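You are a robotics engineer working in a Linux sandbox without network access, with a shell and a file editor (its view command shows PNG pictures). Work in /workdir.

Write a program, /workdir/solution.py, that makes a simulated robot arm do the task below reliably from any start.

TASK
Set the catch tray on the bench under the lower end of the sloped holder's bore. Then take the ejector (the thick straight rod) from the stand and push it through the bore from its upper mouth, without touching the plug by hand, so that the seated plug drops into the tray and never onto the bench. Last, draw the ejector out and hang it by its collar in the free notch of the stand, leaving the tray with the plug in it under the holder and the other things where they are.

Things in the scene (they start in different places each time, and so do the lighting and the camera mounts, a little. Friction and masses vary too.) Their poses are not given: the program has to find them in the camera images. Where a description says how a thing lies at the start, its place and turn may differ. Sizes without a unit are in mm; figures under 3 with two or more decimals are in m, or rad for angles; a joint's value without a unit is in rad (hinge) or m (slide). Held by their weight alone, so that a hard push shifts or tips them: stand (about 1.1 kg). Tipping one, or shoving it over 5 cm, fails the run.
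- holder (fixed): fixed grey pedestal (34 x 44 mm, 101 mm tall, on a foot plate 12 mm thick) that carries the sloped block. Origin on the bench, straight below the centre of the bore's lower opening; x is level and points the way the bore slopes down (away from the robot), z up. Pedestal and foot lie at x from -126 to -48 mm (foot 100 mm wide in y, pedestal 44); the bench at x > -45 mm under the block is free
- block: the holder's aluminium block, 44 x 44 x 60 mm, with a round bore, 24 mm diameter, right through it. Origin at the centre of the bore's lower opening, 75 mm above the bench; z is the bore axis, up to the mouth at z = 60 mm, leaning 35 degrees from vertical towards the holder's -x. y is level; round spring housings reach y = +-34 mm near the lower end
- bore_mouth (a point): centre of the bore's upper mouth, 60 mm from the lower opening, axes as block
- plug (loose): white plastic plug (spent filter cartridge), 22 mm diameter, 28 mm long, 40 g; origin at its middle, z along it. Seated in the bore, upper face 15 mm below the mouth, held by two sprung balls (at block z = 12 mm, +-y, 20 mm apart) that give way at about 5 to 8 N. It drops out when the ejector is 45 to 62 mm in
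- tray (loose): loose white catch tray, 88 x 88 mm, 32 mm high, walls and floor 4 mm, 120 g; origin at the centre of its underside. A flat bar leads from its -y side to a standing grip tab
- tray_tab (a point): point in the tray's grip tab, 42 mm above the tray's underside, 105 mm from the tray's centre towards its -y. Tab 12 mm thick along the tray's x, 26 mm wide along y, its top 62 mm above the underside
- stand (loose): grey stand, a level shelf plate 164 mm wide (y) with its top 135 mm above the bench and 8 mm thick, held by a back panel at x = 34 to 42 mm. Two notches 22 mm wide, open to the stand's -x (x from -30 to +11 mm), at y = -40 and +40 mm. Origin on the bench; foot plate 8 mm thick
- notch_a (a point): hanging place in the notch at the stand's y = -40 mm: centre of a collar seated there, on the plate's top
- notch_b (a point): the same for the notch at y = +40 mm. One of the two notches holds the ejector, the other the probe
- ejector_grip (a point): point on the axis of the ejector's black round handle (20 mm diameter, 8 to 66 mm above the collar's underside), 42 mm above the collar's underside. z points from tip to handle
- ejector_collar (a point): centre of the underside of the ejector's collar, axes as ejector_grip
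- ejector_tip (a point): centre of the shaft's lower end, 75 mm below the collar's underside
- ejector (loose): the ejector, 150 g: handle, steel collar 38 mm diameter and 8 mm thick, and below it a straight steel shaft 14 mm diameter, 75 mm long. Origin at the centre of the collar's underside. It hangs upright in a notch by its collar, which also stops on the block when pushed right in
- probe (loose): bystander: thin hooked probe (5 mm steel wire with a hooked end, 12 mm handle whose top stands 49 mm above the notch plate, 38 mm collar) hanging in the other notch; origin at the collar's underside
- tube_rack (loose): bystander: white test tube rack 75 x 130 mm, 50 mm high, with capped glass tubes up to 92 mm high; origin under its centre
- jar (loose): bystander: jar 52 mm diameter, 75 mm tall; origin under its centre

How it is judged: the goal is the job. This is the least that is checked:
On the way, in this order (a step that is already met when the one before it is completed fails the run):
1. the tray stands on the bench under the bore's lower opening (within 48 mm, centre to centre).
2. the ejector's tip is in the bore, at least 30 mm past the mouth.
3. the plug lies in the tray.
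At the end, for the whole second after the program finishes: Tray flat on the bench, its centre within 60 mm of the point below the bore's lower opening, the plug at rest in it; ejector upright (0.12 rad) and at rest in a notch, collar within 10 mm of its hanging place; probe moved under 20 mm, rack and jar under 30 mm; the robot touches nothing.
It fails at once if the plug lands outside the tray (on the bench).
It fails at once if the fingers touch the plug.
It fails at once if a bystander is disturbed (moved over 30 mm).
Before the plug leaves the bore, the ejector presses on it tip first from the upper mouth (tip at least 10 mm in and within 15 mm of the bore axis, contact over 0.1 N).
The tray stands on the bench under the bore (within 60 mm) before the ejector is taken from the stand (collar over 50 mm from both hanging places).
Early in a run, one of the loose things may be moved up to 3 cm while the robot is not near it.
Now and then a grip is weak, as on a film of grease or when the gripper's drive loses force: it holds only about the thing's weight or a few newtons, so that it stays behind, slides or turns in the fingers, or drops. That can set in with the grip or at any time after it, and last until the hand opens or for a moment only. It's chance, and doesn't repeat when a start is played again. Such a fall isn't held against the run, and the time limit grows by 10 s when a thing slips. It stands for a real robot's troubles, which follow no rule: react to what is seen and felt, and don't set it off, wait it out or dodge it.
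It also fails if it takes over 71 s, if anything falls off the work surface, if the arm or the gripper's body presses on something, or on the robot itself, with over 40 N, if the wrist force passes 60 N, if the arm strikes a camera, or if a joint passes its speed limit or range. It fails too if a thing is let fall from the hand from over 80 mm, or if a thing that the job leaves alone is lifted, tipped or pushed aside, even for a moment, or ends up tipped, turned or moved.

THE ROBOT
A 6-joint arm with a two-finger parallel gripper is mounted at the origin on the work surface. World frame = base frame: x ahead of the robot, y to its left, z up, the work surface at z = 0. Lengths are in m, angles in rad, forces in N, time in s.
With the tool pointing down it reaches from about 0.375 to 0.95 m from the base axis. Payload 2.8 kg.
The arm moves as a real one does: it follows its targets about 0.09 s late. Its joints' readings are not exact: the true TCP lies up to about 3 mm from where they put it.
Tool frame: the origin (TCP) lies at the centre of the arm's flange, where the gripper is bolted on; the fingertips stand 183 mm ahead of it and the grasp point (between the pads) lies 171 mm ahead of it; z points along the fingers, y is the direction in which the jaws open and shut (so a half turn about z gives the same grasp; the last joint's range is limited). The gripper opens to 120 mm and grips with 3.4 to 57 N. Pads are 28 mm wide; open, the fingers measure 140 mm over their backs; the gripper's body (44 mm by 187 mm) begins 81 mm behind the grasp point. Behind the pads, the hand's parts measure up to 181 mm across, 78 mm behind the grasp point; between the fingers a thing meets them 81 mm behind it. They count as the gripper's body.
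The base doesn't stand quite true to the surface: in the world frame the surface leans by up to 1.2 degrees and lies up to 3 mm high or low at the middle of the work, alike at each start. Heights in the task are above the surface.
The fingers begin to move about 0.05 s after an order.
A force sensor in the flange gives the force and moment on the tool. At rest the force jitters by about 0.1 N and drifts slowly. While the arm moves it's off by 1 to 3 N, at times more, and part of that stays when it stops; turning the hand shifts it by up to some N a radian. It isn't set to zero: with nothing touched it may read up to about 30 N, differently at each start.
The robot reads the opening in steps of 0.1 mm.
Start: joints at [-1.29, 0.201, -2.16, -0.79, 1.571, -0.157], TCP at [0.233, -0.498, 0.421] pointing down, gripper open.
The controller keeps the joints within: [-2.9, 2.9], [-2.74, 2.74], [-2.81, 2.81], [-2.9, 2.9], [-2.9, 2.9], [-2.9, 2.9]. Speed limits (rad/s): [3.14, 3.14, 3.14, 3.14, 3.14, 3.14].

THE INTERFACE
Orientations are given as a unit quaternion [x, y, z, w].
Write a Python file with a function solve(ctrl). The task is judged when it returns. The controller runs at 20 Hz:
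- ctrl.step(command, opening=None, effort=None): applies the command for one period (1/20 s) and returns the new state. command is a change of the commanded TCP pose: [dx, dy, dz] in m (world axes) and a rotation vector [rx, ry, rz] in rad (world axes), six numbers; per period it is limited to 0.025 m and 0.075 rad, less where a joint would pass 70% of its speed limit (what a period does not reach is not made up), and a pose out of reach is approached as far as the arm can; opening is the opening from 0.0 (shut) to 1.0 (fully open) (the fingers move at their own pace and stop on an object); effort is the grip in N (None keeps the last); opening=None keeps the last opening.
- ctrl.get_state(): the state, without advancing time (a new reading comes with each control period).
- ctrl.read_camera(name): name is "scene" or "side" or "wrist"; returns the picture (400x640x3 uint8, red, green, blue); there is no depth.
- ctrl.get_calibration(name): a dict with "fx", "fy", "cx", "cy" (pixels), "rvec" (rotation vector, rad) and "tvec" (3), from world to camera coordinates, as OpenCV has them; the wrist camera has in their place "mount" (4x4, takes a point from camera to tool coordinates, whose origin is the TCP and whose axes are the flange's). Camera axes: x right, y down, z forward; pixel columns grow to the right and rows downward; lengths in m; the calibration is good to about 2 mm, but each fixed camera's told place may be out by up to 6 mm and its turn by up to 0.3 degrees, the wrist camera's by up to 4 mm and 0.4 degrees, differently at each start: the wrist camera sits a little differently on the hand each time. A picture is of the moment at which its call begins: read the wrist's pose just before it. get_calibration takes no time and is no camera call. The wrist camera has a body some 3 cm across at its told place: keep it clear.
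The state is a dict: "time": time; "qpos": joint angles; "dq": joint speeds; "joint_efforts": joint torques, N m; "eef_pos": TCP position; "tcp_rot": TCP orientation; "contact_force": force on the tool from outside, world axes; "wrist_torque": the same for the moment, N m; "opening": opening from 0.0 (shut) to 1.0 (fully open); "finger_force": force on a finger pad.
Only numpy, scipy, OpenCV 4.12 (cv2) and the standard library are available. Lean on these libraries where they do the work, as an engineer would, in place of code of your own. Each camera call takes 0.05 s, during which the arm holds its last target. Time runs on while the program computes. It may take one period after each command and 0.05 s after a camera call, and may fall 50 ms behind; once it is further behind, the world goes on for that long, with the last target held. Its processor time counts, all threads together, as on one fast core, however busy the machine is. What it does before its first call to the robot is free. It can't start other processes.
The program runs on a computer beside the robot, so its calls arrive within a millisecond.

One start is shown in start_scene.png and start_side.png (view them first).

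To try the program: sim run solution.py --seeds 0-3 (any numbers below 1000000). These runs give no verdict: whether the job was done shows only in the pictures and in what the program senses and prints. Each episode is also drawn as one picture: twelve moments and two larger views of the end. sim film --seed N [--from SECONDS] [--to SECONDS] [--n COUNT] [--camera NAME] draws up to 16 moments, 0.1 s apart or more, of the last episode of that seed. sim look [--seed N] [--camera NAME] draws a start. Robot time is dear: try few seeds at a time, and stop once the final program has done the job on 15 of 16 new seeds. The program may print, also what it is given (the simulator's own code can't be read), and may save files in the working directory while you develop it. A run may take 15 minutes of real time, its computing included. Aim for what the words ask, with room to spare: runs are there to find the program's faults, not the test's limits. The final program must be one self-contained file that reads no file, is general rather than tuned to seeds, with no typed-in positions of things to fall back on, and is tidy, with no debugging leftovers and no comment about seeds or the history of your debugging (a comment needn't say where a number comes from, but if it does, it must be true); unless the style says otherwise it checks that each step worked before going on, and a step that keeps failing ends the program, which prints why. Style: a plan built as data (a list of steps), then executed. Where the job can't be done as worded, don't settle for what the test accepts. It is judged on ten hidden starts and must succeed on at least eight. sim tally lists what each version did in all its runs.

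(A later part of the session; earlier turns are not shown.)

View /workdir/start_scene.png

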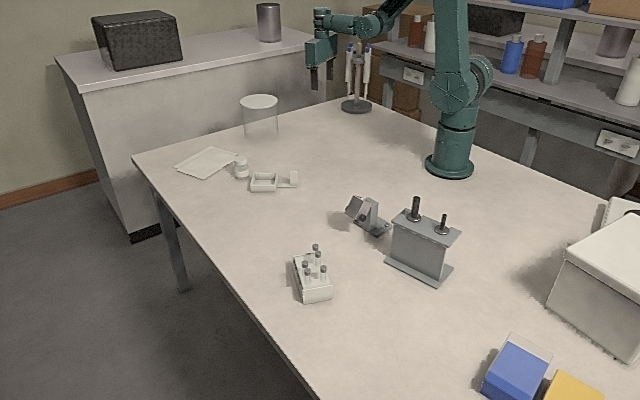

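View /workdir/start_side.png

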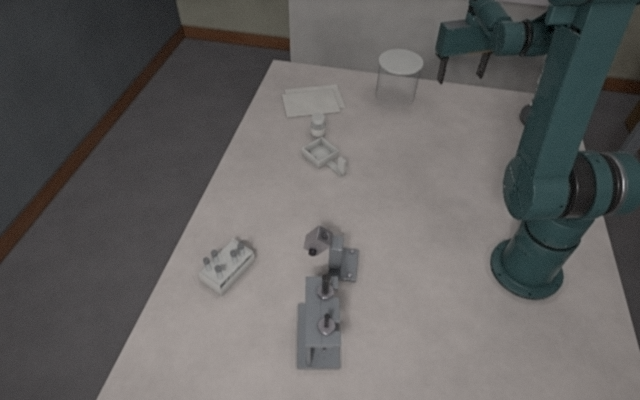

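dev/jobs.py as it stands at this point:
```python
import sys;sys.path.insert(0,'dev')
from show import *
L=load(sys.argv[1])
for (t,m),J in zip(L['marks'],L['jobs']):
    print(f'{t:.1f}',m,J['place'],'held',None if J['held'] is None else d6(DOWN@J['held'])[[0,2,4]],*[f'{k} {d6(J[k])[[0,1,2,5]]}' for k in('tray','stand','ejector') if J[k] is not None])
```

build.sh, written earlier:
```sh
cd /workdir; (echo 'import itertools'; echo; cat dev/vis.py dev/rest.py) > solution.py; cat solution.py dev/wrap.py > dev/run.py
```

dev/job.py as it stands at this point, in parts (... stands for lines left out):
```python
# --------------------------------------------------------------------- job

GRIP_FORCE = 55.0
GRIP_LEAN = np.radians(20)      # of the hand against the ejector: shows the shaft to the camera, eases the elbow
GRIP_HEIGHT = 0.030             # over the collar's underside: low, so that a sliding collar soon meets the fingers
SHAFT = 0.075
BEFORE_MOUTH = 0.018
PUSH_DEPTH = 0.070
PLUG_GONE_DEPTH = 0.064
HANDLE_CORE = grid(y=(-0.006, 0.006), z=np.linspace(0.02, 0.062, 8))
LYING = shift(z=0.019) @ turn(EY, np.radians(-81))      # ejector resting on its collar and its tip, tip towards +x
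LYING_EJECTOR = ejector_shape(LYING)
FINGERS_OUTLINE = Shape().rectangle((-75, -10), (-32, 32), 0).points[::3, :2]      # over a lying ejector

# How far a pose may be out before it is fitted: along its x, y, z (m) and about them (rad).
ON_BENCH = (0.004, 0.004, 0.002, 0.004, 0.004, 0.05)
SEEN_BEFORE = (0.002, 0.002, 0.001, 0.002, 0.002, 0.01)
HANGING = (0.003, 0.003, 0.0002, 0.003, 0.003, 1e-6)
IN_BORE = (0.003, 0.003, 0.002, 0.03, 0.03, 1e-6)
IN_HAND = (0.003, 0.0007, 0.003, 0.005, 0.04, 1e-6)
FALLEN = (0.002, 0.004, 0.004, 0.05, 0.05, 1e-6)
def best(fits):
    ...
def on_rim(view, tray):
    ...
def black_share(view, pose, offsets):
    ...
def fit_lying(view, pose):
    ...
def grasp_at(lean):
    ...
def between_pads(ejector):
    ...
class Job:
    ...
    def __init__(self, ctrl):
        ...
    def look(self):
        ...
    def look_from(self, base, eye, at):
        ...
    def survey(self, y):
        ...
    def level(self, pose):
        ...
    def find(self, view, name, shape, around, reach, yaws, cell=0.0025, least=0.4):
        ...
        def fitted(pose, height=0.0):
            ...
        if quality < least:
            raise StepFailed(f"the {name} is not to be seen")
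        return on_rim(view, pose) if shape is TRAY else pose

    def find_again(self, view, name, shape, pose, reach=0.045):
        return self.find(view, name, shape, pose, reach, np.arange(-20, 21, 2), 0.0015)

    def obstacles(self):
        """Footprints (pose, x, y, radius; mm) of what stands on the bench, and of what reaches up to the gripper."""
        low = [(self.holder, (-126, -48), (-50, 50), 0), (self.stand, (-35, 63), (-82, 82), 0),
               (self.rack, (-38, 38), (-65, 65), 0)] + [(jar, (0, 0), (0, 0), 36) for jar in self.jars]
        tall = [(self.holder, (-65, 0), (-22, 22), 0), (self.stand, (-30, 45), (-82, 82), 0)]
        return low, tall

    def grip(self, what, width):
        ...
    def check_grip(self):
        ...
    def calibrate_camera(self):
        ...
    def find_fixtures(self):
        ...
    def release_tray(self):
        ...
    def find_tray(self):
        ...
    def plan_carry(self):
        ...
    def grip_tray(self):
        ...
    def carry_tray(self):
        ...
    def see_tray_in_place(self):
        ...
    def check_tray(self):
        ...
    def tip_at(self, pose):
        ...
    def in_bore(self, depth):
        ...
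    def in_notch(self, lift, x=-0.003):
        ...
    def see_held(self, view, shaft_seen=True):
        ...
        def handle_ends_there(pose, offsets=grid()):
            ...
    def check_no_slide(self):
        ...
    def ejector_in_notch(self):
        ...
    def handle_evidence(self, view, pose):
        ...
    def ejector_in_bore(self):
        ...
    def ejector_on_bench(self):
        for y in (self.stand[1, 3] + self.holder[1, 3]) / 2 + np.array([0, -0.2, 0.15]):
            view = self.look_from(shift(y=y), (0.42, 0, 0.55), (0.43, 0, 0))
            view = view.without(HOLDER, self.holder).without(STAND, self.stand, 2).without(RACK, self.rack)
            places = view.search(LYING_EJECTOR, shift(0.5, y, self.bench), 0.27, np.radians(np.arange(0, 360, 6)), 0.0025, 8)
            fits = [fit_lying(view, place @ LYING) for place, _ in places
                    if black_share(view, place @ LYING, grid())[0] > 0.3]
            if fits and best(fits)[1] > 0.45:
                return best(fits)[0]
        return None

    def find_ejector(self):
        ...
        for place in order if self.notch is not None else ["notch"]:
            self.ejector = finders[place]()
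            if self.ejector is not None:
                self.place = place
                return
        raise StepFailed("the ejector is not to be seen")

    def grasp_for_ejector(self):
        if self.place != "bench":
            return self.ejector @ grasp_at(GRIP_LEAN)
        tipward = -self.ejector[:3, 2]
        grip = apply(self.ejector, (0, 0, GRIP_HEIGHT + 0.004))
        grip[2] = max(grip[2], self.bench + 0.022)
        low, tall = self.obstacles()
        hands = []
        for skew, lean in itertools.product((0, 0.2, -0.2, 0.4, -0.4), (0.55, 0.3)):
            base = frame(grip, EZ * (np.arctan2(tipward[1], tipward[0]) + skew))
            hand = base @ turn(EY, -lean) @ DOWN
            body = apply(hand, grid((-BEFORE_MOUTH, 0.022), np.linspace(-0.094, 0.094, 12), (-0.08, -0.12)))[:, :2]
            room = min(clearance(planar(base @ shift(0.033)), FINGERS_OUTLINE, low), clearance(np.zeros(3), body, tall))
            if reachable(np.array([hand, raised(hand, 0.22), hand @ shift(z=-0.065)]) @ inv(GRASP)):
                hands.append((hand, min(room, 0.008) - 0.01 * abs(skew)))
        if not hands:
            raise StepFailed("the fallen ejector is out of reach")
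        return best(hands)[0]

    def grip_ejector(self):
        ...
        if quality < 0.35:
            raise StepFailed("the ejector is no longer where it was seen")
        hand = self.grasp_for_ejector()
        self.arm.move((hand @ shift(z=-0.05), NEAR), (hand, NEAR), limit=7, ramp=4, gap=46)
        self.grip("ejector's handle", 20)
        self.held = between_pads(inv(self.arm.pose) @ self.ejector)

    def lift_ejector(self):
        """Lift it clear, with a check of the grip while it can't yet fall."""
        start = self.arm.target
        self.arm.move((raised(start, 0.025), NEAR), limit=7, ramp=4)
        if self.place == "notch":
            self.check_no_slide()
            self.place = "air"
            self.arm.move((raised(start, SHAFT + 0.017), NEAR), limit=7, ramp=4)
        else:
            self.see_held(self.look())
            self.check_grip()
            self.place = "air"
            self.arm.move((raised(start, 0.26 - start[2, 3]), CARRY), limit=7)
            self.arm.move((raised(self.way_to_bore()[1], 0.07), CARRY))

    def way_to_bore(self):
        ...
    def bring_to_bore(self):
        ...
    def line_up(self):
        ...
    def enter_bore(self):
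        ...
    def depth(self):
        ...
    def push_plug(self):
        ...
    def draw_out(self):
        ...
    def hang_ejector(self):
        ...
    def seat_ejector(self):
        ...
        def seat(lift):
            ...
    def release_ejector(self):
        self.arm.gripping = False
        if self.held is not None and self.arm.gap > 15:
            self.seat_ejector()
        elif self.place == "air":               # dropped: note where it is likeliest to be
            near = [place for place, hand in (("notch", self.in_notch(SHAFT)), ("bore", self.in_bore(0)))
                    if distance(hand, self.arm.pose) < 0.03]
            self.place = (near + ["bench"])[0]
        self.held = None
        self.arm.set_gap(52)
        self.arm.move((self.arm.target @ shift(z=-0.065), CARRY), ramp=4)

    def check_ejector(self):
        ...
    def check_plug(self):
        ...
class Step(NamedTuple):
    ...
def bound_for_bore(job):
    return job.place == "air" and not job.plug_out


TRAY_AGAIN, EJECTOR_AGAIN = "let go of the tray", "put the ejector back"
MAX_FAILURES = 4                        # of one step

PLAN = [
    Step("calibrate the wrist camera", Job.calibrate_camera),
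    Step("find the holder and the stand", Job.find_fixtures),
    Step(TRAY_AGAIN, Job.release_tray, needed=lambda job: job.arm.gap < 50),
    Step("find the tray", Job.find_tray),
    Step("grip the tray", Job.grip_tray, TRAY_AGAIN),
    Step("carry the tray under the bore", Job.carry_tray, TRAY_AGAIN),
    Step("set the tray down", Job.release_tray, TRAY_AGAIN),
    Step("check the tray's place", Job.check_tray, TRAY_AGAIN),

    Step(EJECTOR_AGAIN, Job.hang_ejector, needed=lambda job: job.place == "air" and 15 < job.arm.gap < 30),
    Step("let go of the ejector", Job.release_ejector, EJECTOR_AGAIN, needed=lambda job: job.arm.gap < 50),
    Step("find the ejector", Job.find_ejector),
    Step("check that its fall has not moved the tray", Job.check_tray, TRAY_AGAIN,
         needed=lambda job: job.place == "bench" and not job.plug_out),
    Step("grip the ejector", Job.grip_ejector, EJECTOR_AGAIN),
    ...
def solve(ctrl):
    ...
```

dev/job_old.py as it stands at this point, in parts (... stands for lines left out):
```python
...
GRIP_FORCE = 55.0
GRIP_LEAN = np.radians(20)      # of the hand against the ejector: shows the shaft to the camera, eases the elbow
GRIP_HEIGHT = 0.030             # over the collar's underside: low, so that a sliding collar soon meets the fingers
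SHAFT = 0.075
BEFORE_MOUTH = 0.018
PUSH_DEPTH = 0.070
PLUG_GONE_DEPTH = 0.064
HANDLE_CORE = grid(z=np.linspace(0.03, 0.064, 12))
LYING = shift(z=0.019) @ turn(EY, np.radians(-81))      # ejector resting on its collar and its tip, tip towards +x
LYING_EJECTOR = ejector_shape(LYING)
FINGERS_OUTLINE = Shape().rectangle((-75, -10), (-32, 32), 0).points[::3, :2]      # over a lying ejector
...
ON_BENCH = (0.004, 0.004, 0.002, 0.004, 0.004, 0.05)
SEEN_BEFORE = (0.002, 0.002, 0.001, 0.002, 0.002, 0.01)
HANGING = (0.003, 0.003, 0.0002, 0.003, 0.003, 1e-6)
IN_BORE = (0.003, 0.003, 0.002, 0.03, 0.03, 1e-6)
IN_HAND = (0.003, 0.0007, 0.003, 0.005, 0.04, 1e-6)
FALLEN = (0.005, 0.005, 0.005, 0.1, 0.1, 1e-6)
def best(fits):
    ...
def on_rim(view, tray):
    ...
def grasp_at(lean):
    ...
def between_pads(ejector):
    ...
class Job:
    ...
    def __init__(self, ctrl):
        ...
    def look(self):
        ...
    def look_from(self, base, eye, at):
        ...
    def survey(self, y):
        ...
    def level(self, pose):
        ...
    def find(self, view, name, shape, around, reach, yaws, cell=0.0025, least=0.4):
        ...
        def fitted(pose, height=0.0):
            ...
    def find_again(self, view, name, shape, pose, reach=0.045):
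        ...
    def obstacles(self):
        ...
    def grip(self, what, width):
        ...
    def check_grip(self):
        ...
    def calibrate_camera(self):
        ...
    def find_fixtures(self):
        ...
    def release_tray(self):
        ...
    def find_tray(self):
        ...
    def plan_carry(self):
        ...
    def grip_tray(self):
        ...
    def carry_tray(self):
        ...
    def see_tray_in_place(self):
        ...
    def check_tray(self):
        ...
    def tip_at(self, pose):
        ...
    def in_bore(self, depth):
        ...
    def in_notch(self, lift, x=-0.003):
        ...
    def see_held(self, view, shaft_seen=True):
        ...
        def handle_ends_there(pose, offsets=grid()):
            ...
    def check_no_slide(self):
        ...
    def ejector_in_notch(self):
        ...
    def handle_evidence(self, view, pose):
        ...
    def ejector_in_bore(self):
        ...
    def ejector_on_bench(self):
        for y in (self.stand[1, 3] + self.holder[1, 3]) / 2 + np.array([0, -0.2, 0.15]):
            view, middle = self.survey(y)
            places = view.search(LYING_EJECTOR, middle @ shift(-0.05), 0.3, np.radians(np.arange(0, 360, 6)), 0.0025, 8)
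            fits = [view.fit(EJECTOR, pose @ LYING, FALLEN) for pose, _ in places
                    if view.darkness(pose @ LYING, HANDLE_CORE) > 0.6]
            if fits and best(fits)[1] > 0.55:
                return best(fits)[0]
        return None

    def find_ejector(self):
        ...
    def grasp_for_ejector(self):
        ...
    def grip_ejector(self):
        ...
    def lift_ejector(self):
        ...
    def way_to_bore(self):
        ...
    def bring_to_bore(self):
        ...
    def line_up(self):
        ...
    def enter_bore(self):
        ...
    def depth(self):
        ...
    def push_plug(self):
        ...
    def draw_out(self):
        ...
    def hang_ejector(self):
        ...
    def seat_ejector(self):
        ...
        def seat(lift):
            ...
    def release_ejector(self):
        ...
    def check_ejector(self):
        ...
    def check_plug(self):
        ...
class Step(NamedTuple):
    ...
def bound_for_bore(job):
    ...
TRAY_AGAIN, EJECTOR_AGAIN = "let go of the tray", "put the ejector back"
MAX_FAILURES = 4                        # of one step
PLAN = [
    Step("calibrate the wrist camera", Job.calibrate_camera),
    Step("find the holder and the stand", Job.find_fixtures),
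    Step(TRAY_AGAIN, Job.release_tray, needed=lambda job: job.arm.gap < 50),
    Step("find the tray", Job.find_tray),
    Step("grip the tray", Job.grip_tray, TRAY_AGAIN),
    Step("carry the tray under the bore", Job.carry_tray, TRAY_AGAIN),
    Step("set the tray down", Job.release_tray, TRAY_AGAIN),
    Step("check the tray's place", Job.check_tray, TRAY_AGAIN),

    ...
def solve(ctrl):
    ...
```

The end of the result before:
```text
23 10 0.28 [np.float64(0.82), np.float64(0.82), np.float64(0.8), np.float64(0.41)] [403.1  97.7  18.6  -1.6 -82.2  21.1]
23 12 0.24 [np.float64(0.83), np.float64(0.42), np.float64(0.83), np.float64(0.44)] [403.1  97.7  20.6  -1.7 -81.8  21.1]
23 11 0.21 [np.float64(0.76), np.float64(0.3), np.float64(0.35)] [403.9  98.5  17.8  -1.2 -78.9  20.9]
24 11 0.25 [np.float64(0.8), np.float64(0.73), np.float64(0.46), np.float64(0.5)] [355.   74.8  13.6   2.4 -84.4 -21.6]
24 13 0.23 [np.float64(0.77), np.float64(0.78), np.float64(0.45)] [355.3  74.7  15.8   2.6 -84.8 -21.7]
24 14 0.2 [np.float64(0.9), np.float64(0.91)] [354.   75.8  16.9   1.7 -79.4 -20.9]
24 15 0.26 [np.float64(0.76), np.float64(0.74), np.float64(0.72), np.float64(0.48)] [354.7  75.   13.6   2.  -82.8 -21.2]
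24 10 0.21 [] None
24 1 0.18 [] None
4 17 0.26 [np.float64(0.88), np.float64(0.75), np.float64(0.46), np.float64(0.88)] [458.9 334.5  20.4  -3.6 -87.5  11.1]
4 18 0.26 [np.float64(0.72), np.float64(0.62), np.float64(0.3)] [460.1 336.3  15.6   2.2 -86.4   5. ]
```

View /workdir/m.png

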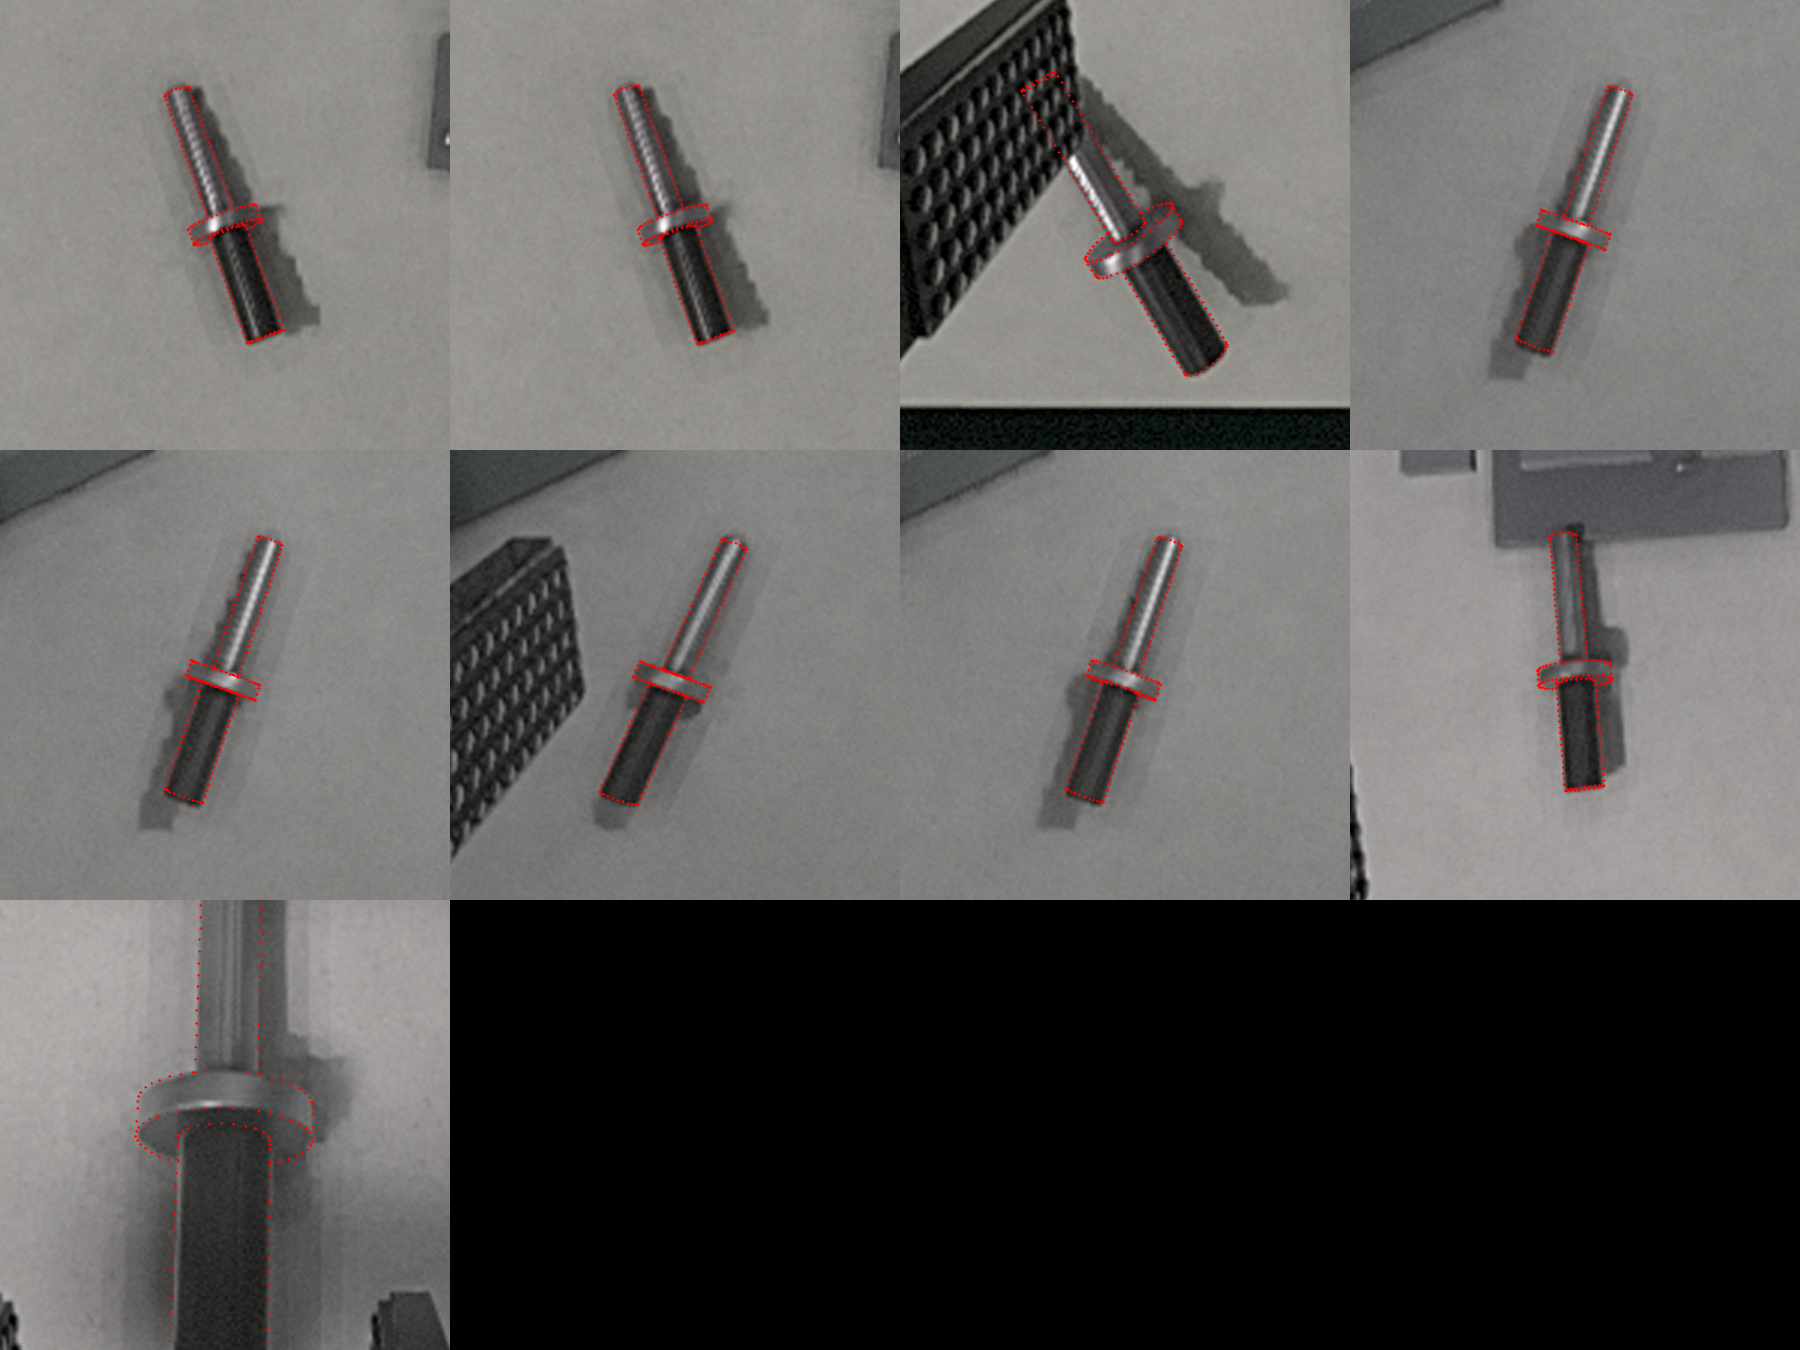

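```bash
cd /workdir && python3 - <<'E'
s=open('dev/job.py').read()
def rep(a,b):
    global s
    assert s.count(a)==1,(s.count(a),a)
    s=s.replace(a,b)
def between(a,b,new):
    global s
    i=s.index(a);j=s.index(b,i);s=s[:i]+new+s[j:]
rep('best(fits)[1] > 0.45:\n                return best(fits)[0]','best(fits)[1] > 0.55:\n                return best(fits)[0]')
rep('tall = [(self.holder, (-65, 0)','tall = [(self.holder, (-83, 0)')
between('    def grasp_for_ejector','    def lift_ejector','''    def grasp_on_bench(self, ejector, leans):
        """A grasp for a lying ejector with room for the hand, which leans towards its tip by one of the angles."""
        tipward = -ejector[:3, 2]
        grip = apply(ejector, (0, 0, GRIP_HEIGHT + 0.004))
        grip[2] = max(grip[2], self.bench + 0.022)
        low, tall = self.obstacles(with_tray=True)
        hands = []
        for skew, lean in itertools.product((0, 0.2, -0.2, 0.4, -0.4), leans):
            base = frame(grip, EZ * (np.arctan2(tipward[1], tipward[0]) + skew))
            hand = base @ turn(EY, -lean) @ DOWN
            room = min(clearance(planar(base), FINGERS_OUTLINE, low),
                       clearance(np.zeros(3), apply(hand, HAND_BODY)[:, :2], tall))
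            column = [raised(pose, height) for pose in (hand, hand @ shift(z=-HOVER)) for height in np.linspace(0, 0.24, 7)]
            if room > -0.005 and reachable(np.array(column) @ inv(GRASP)):
                hands.append((hand, min(room, 0.015) - 0.02 * abs(skew)))
        return best(hands)[0] if hands else None

    def lies_badly(self):
        return self.place == "bench" and self.grasp_on_bench(self.ejector, WORKING_LEANS) is None

    def grip_ejector(self, leans=WORKING_LEANS):
        def grasp():
            hand = self.grasp_on_bench(self.ejector, leans) if self.place == "bench" else self.ejector @ grasp_at(GRIP_LEAN)
            if hand is None:
                raise StepFailed("the hand can't get at the fallen ejector")
            return hand

        self.arm.travel(grasp() @ shift(z=-HOVER), 56)
        view = self.look()
        if self.place == "bench":
            self.ejector, quality = fit_lying(view, self.ejector)
        else:
            near = np.arange(-6, 7, 1.5) * MM
            starts = [self.ejector] + view.match(EJECTOR_HEAD, [self.ejector], grid(near, near), 1)
            doubt = HANGING if self.place == "notch" else IN_BORE
            self.ejector, quality = best([view.fit(EJECTOR_HEAD, pose, doubt) for pose in starts])
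        if quality < 0.35:
            raise StepFailed("the ejector is no longer where it was seen")
        hand = grasp()
        self.arm.move((hand @ shift(z=-0.05), NEAR), (hand, NEAR), limit=7, ramp=4, gap=46)
        self.grip("ejector's handle", 20)
        self.held = between_pads(inv(self.arm.pose) @ self.ejector)

    def lay_ejector_out(self):
        """Lay it on the nearest free spot where the hand can grip it so as to work with it."""
        spots = grid(np.arange(0.45, 0.66, 0.025), np.arange(-0.3, 0.31, 0.025))
        spots = spots[clearance(spots, np.zeros((1, 2)), self.obstacles(with_tray=True)[0]) > 0.1]
        start = self.arm.target
        for way in sorted(spots - self.ejector[:3, 3] * (1, 1, 0), key=np.linalg.norm):
            if reachable(frame(way) @ start @ inv(GRASP)) and \\
                    self.grasp_on_bench(frame(way - (0.01, 0, 0)) @ self.ejector, WORKING_LEANS) is not None:
                break
        else:
            raise StepFailed("there is no free spot for the fallen ejector")
        self.arm.move((raised(start, 0.025), NEAR), limit=15, ramp=4)
        self.check_grip()
        self.arm.travel(raised(frame(way) @ start, 0.025), None)
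        self.ejector = frame(way) @ self.ejector
        self.release_ejector()

''')
rep('''self.arm.move((raised(start, 0.025), NEAR), limit=7, ramp=4)''','''self.arm.move((raised(start, 0.025), NEAR), limit=15, ramp=4)''')
rep('''    def obstacles(self):''','''    def obstacles(self, with_tray=False):''')
rep('''        return low, tall
''','''        return low + with_tray * [(self.tray, (-44, 44), (-118, 44), 0)], tall
''')
rep('self.arm.target @ shift(z=-0.065)','self.arm.target @ shift(z=-HOVER)')
rep('''FINGERS_OUTLINE = Shape().rectangle((-75, -10), (-32, 32), 0).points[::3, :2]      # over a lying ejector
''','''WORKING_LEANS = (0.55, 0.3)     # of the hand over a lying ejector, such that it can be pushed in and hung
OTHER_LEANS = (0, -0.3, -0.55)  # these reach nearer to the base, but only serve to move it
FINGERS_OUTLINE = Shape().rectangle((-42, 23), (-32, 32), 0).points[::3, :2]      # over a lying ejector
HAND_BODY = np.vstack([grid((-0.022, 0.022), np.linspace(-0.094, 0.094, 12), (-0.08, -0.12)),
                       grid((0.07, 0.1), (0, 0.03), (-0.135, -0.165))])           # and camera, in the grasp frame
''')
rep('SHAFT = 0.075\n','HOVER = 0.065                   # of the open hand before and after that grip\nSHAFT = 0.075\n')
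rep('''    Step("grip the ejector", Job''','''    Step("grip it as it lies", lambda job: job.grip_ejector(OTHER_LEANS), EJECTOR_AGAIN, needed=Job.lies_badly),
    Step("lay it on a better spot", Job.lay_ejector_out, EJECTOR_AGAIN, needed=lambda job: job.held is not None),
    Step("grip the ejector", Job''')
open('dev/job.py','w').write(s)
E
sh dev/build.sh; . dev/inj.sh; inj "('bring_to_bore',16,8,dict(opening=.3))" 5; inj "('hang_ejector',16,8,dict(opening=.3))" 15
```

```text
seed 5: ran (57.3 s, 2.65 s of it while the program computed)
  peaks (forces smoothed over 0.04 s; joint_speed as a share of its limit): {'wrist_N': 42.72, 'joint_speed': 0.59}
  printed:
    24.2 s, bring it to the bore: the fingers lost what they held
    50.8 s, enter the bore: the ejector's tip missed the bore
    52.3 s, enter the bore: the ejector's tip missed the bore
    54.1 s, enter the bore: the ejector's tip missed the bore
    56.0 s, enter the bore: the ejector's tip missed the bore
    Giving up: 'enter the bore' failed 4 times.
    log 25 calibrate_camera@0 find_fixtures@0 find_tray@3 grip_tray@5 carry_tray@8 release_tray@11 check_tray@13 find_ejector@16 grip_ejector@18 lift_ejector@20 bring_to_bore@22 release_ejector@24 find_ejector@25 check_tray@26 <lambda>@28 lay_ejector_out@32 grip_ejector@38 lift_ejector@40 bring_to_bore@45 line_up@47 enter_bore@49 line_up@51 enter_bore@51 line_up@52 enter_bore@52 line_up@54 enter_bore@54
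seed 5 drawn, picture: /workdir/pics/film_32_5.png
1 run
seed 15: ran (51.75 s, 2.55 s of it while the program computed)
  peaks (forces smoothed over 0.04 s; joint_speed as a share of its limit): {'wrist_N': 10.1, 'joint_speed': 0.58}
  printed:
    29.9 s, hang it in its notch: the fingers lost the ejector
    Done: the plug is in the tray and the ejector hangs in its notch.
    log 26 calibrate_camera@0 find_fixtures@0 find_tray@3 grip_tray@5 carry_tray@8 release_tray@11 check_tray@13 find_ejector@16 grip_ejector@18 lift_ejector@20 bring_to_bore@22 line_up@23 enter_bore@24 push_plug@25 draw_out@27 hang_ejector@28 release_ejector@30 find_ejector@31 grip_ejector@33 lift_ejector@36 hang_ejector@40 release_ejector@45 check_ejector@47 check_plug@48
seed 15 drawn, picture: /workdir/pics/film_33_15.png
1 run
```

```bash
cd /workdir && python3 dev/jobs.py 25 | tail -15; python3 dev/show.py 25 | tail -52; python3 dev/jobs.py 26 | tail -9
```

View /workdir/m.png

```text
25.3 find_ejector bench held None tray [564.7 -80.4  -1.6  -7.7] stand [570.2 320.6  -3.1  17.2] ejector [581.9 282.8 131.6  17.2]
26.4 check_tray bench held None tray [564.7 -80.4  -1.6  -7.7] stand [570.2 320.6  -3.1  17.2] ejector [401.6  98.2  20.6  21.1]
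28.3 <lambda> bench held None tray [564.7 -80.4  -1.6  -7.7] stand [570.2 320.6  -3.1  17.2] ejector [401.6  98.2  20.6  21.1]
31.5 lay_ejector_out bench held [ 32.1  -6.  -79.8] tray [564.7 -80.4  -1.6  -7.7] stand [570.2 320.6  -3.1  17.2] ejector [402.2  97.2  21.5  20.9]
37.8 grip_ejector bench held None tray [564.7 -80.4  -1.6  -7.7] stand [570.2 320.6  -3.1  17.2] ejector [475.  100.   21.5  20.9]
40.0 lift_ejector bench held [ 28.9 -15.1 -63.4] tray [564.7 -80.4  -1.6  -7.7] stand [570.2 320.6  -3.1  17.2] ejector [475.3 100.7  21.7  20.9]
44.8 bring_to_bore air held [ 28.3 -17.3 -63.8] tray [564.7 -80.4  -1.6  -7.7] stand [570.2 320.6  -3.1  17.2] ejector [475.3 100.7  21.7  20.9]
47.3 line_up air held [ 28.3 -17.3 -63.8] tray [564.7 -80.4  -1.6  -7.7] stand [570.2 320.6  -3.1  17.2] ejector [475.3 100.7  21.7  20.9]
49.3 enter_bore air held [ 21.5 -11.6 -54.3] tray [564.7 -80.4  -1.6  -7.7] stand [570.2 320.6  -3.1  17.2] ejector [475.3 100.7  21.7  20.9]
50.8 line_up air held [ 21.5 -11.6 -54.3] tray [564.7 -80.4  -1.6  -7.7] stand [570.2 320.6  -3.1  17.2] ejector [475.3 100.7  21.7  20.9]
51.0 enter_bore air held [ 21.  -12.3 -53.6] tray [564.7 -80.4  -1.6  -7.7] stand [570.2 320.6  -3.1  17.2] ejector [475.3 100.7  21.7  20.9]
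52.3 line_up air held [ 21.  -12.3 -53.6] tray [564.7 -80.4  -1.6  -7.7] stand [570.2 320.6  -3.1  17.2] ejector [475.3 100.7  21.7  20.9]
52.5 enter_bore air held [ 20.6 -10.4 -54. ] tray [564.7 -80.4  -1.6  -7.7] stand [570.2 320.6  -3.1  17.2] ejector [475.3 100.7  21.7  20.9]
54.1 line_up air held [ 20.6 -10.4 -54. ] tray [564.7 -80.4  -1.6  -7.7] stand [570.2 320.6  -3.1  17.2] ejector [475.3 100.7  21.7  20.9]
54.2 enter_bore air held [ 20.3 -11.6 -54.1] tray [564.7 -80.4  -1.6  -7.7] stand [570.2 320.6  -3.1  17.2] ejector [475.3 100.7  21.7  20.9]
8 26.2 find_ejector EJECTOR [401.6  98.2  20.6  -0.8 -82.3  21.1] 0.81 moved [ 0.7 -1.5  1. ] inhand [-104.3  -35.7 -346.4   14.6  -64.6    6.2]
8 26.2 find_ejector EJECTOR [401.6  96.4  20.8  -0.4 -80.1  18. ] 0.75 moved [-0.5 -0.5  1.2] inhand [-104.3  -37.5 -346.2   11.9  -62.3    6.4]
8 26.2 find_ejector EJECTOR [ 391.5   92.    20.4   -1.5  -82.2 -158.9] 0.67 moved [-0.1 -0.1  0.1] inhand [-113.9  -41.9 -343.5 -145.6  -78.8  -15.2]
8 26.2 find_ejector EJECTOR [ 393.    92.5   21.1    1.5  -78.7 -161.8] 0.64 moved [-0.2  0.2  0.5] inhand [-112.4  -41.4 -343.3 -134.5  -81.8  -26.3]
9 28.1 check_tray HOLDER [549.8 -79.6   0.9  -0.5   0.1  -7.6] 0.86 moved [-1.4 -1.3  0.3]
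9 28.1 check_tray HOLDER [548.1 -88.6  -0.7  -0.1   0.3  -8.9] 0.42 moved [-1.7  0.1 -1.3]
9 28.1 check_tray HOLDER [549.5 -79.5   0.5  -0.5   0.1  -7.6] 0.87 moved [-0.6 -1.6  2.9]
9 28.1 check_tray HOLDER [550.1 -79.6   1.4  -0.5   0.1  -7.6] 0.87 moved [-2.2 -1.  -2.2]
9 28.1 check_tray TRAY [562.7 -83.2  -8.6   0.1   0.   -8.6] 0.72 moved [-2.3  0.  -9.2]
9 28.1 check_tray TRAY [575.2 -86.1  -1.2  -0.   -0.2  -7.3] 0.6 moved [-3.   0.5 -1.9]
9 28.1 check_tray TRAY [568.7 -80.7   0.1  -0.1   0.1  -9.6] 0.62 moved [-4.4 -2.4 -0.5]
9 28.1 check_tray TRAY [562.3 -82.5 -10.2  -0.    0.1  -8.4] 0.69 moved [-1.6  0.4 -7.8]
9 28.1 check_tray TRAY [564.3 -84.7  -0.8  -0.1   0.1  -7.6] 0.78 moved [-1.7 -1.2 -4.4]
9 28.1 check_tray TRAY [564.7 -80.4  -1.6   0.    0.1  -7.7] 0.89 moved [-0.1  0.4 -0.8]
10 30.2 <lambda> EJECTOR [402.2  97.2  21.5  -0.7 -79.9  20.9] 0.77 moved [0.1 0.4 0.9] inhand [ 36.2  -3.  -67.8  -1.1 -80.1   0.8]
10 30.2 <lambda> EJECTOR [402.7  95.4  21.9   0.3 -80.6  18. ] 0.62 moved [0.2 0.1 1.3] inhand [ 36.   -4.9 -67.3  -0.1 -80.7  -2.1]
11 38.8 grip_ejector EJECTOR [475.3 100.7  21.7  -0.  -80.8  20.9] 0.68 moved [ 0.8 -0.7  0.3] inhand [ 30.1   1.1 -81.8   0.6 -63.4   0.1]
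11 38.8 grip_ejector EJECTOR [475.7  98.9  20.9  -0.2 -79.   17.8] 0.61 moved [ 0.3  0.4 -0.6] inhand [ 29.6  -0.7 -82.5  -1.5 -61.6  -1.1]
12 40.8 lift_ejector EJECTOR [473.4  99.6  43.8   0.2 -80.8  20.5] 0.7 moved [ 0.2 -0.5 -2.3] inhand [ 28.3  -0.5 -17.3  -0.  -63.8   0. ]
12 40.8 lift_ejector EJECTOR [472.9  99.7  42.2   0.4 -75.   20.6] 0.7 moved [ 0.1 -0.3 -0.8] inhand [ 27.4  -0.3 -18.8   0.2 -58.   -0. ]
12 40.8 lift_ejector EJECTOR [473.   99.7  42.4   0.4 -75.3  20.6] 0.72 moved [-0.2 -0.4 -2.3] inhand [ 27.6  -0.3 -18.6   0.2 -58.3   0. ]
12 40.8 lift_ejector EJECTOR [472.8  99.7  41.9   0.5 -74.6  20.6] 0.71 moved [ 0.5 -0.1  0.5] inhand [ 27.3  -0.3 -19.    0.3 -57.6  -0. ]
13 47.3 line_up EJECTOR [461.4 -68.  197.7  -0.7 -33.9  -7.3] 0.64 moved [-2.   0.1 -2.1] inhand [ 27.6  -0.1 -20.2  -0.  -62.8  -0. ]
13 47.3 line_up EJECTOR [454.7 -66.7 200.6  -0.8 -33.9  -7.3] 0.69 moved [-2.5  0.5 -2.4] inhand [ 20.3   0.2 -20.9  -0.1 -62.8  -0. ]
13 47.3 line_up EJECTOR [463.7 -68.2 205.2  -0.2 -19.3  -7.4] 0.58 moved [ 0.3 -0.2 -0.5] inhand [ 25.9  -0.1 -12.5   0.3 -48.3  -0. ]
13 47.3 line_up EJECTOR [463.2 -68.1 203.7  -0.2 -19.   -7.5] 0.56 moved [-0.9  0.1 -1.8] inhand [ 26.3  -0.  -14.    0.3 -47.9  -0. ]
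13 47.3 line_up HOLDER [550.2 -80.5   0.3  -0.6   0.3  -7.3] 0.85 moved [ 0.7 -1.  -0.2]
14 48.1 line_up EJECTOR [464.9 -67.6 200.3  -0.8 -34.8  -6.8] 0.68 moved [-0.4  0.3 -0.5] inhand [ 20.    0.3 -21.5  -0.  -62.8  -0. ]
14 48.1 line_up EJECTOR [462.4 -67.2 205.6  -0.6 -29.6  -6.9] 0.61 moved [1.3 0.1 0.4] inhand [ 15.4   0.3 -18.    0.1 -57.6  -0. ]
14 48.1 line_up EJECTOR [469.9 -68.5 209.1  -0.3 -22.1  -7. ] 0.6 moved [-0.6 -0.  -0.6] inhand [ 20.5  -0.1 -11.4   0.3 -50.1  -0. ]
14 48.1 line_up EJECTOR [470.8 -68.9 208.5  -0.3 -26.2  -6.9] 0.67 moved [-3.5  0.  -3.5] inhand [ 21.5  -0.4 -11.5   0.4 -54.3  -0. ]
14 48.1 line_up HOLDER [549.8 -80.5  -0.1  -0.6   0.4  -7.2] 0.7 moved [-0.4 -0.  -0.4]
15 49.2 line_up EJECTOR [463.6 -68.4 200.8  -0.4 -34.7  -7. ] 0.63 moved [-0.1 -0.2 -0.1] inhand [ 21.5  -0.2 -11.6   0.3 -54.3  -0. ]
15 49.2 line_up EJECTOR [464.1 -68.5 203.   -0.5 -34.9  -7. ] 0.61 moved [-0.9 -0.1 -0.7] inhand [ 21.2  -0.2  -9.4   0.2 -54.6  -0. ]
15 49.2 line_up EJECTOR [465.4 -68.8 204.1  -0.6 -36.4  -7. ] 0.54 moved [-0.3 -0.3 -0.5] inhand [ 22.1  -0.3  -7.8   0.1 -56.1   0. ]
15 49.2 line_up EJECTOR [457.7 -67.5 198.2  -0.6 -42.5  -6.9] 0.64 moved [-0.7  0.1 -0.2] inhand [ 16.7  -0.  -16.    0.1 -62.2   0. ]
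15 49.2 line_up HOLDER [549.5 -80.7   0.1  -0.7   0.6  -7.5] 0.79 moved [-0.3 -0.1  0.3]
16 50.8 line_up EJECTOR [463.2 -68.7 200.6  -0.5 -33.5  -7.1] 0.62 moved [-0.7 -0.  -0.5] inhand [ 21.   -0.1 -12.3   0.4 -53.6   0. ]
16 50.8 line_up EJECTOR [465.6 -69.2 203.8  -0.8 -36.7  -7. ] 0.55 moved [-0.4 -0.4 -1.2] inhand [ 22.2  -0.4  -8.4   0.1 -56.8   0. ]
16 50.8 line_up EJECTOR [458.4 -67.9 198.3  -0.9 -42.   -6.9] 0.58 moved [-0.3  0.  -0.5] inhand [ 17.2  -0.  -16.1   0.1 -62.1   0. ]
16 50.8 line_up EJECTOR [461.5 -68.7 201.1  -0.7 -40.1  -6.9] 0.62 moved [-0.6 -0.4 -0.9] inhand [ 19.3  -0.4 -12.3   0.3 -60.2  -0. ]
16 50.8 line_up HOLDER [549.3 -80.6  -0.3  -0.7   0.7  -7.5] 0.75 moved [-0.1  0.  -0.4]
17 52.3 line_up EJECTOR [464.7 -66.9 200.9  -0.5 -34.5  -7.3] 0.58 moved [-0.3  0.  -0.7] inhand [ 21.   -0.  -13.1   0.2 -53.7  -0. ]
17 52.3 line_up EJECTOR [465.2 -67.  203.6  -0.4 -34.8  -7.3] 0.64 moved [-0.2 -0.1 -0.4] inhand [ 20.6  -0.1 -10.4   0.2 -54.    0. ]
17 52.3 line_up EJECTOR [466.5 -67.6 201.6  -0.7 -42.1  -7.1] 0.61 moved [-1.4 -0.3 -3. ] inhand [ 22.6  -0.5 -11.8   0.  -61.3  -0. ]
17 52.3 line_up EJECTOR [467.3 -67.5 205.2  -0.6 -37.4  -7.2] 0.54 moved [-0.4 -0.3 -0.9] inhand [ 22.1  -0.4  -8.2   0.  -56.6   0. ]
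17 52.3 line_up HOLDER [549.4 -80.6  -0.1  -0.7   0.7  -7.5] 0.74 moved [ 0.1 -0.   0.2]
18 54.1 line_up EJECTOR [465.1 -67.1 200.6  -0.6 -34.5  -6.9] 0.62 moved [-0.6 -0.1 -1.1] inhand [ 20.3  -0.1 -11.6   0.2 -54.1  -0. ]
18 54.1 line_up EJECTOR [466.5 -67.4 201.5  -0.7 -36.3  -6.9] 0.62 moved [-1.  -0.2 -1.8] inhand [ 21.4  -0.3 -10.4   0.1 -56.   -0. ]
18 54.1 line_up EJECTOR [467.3 -67.6 202.   -0.8 -37.4  -6.9] 0.58 moved [-1.  -0.3 -2.2] inhand [ 21.9  -0.4  -9.6   0.1 -57.1  -0. ]
18 54.1 line_up EJECTOR [461.3 -66.6 198.1  -0.9 -42.9  -6.8] 0.61 moved [ 0.3 -0.2  0.1] inhand [ 17.6  -0.1 -15.4   0.  -62.6   0. ]
18 54.1 line_up HOLDER [549.5 -80.7   0.1  -0.7   0.8  -7.4] 0.77 moved [ 0.1 -0.   0.3]
28.4 hang_ejector air held [ 10.  -26.2 -19.8] tray [715.2 -62.9  -2.9 -16.4] stand [472.8 200.   -1.9  25.9] ejector [490.1 165.1 133.1  25.9]
30.0 release_ejector air held [ 10.  -26.2 -19.8] tray [715.2 -62.9  -2.9 -16.4] stand [472.8 200.   -1.9  25.9] ejector [490.1 165.1 133.1  25.9]
31.3 find_ejector bench held None tray [715.2 -62.9  -2.9 -16.4] stand [472.8 200.   -1.9  25.9] ejector [490.1 165.1 133.1  25.9]
32.7 grip_ejector bench held None tray [715.2 -62.9  -2.9 -16.4] stand [472.8 200.   -1.9  25.9] ejector [384.8 151.5  20.1 -32.9]
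36.0 lift_ejector bench held [ 24.1 -21.4 -50.9] tray [715.2 -62.9  -2.9 -16.4] stand [472.8 200.   -1.9  25.9] ejector [387.3 152.2  15.3 -32.7]
40.4 hang_ejector air held [ 23.6 -11.8 -43.1] tray [715.2 -62.9  -2.9 -16.4] stand [472.8 200.   -1.9  25.9] ejector [387.3 152.2  15.3 -32.7]
44.5 release_ejector notch held [ 16.8 -22.2 -29.9] tray [715.2 -62.9  -2.9 -16.4] stand [473.8 200.1  -1.8  25.9] ejector [387.3 152.2  15.3 -32.7]
47.2 check_ejector notch held None tray [715.2 -62.9  -2.9 -16.4] stand [473.8 200.1  -1.8  25.9] ejector [387.3 152.2  15.3 -32.7]
48.3 check_plug notch held None tray [715.2 -62.9  -2.9 -16.4] stand [472.6 200.2  -1.4  25.9] ejector [387.3 152.2  15.3 -32.7]
```

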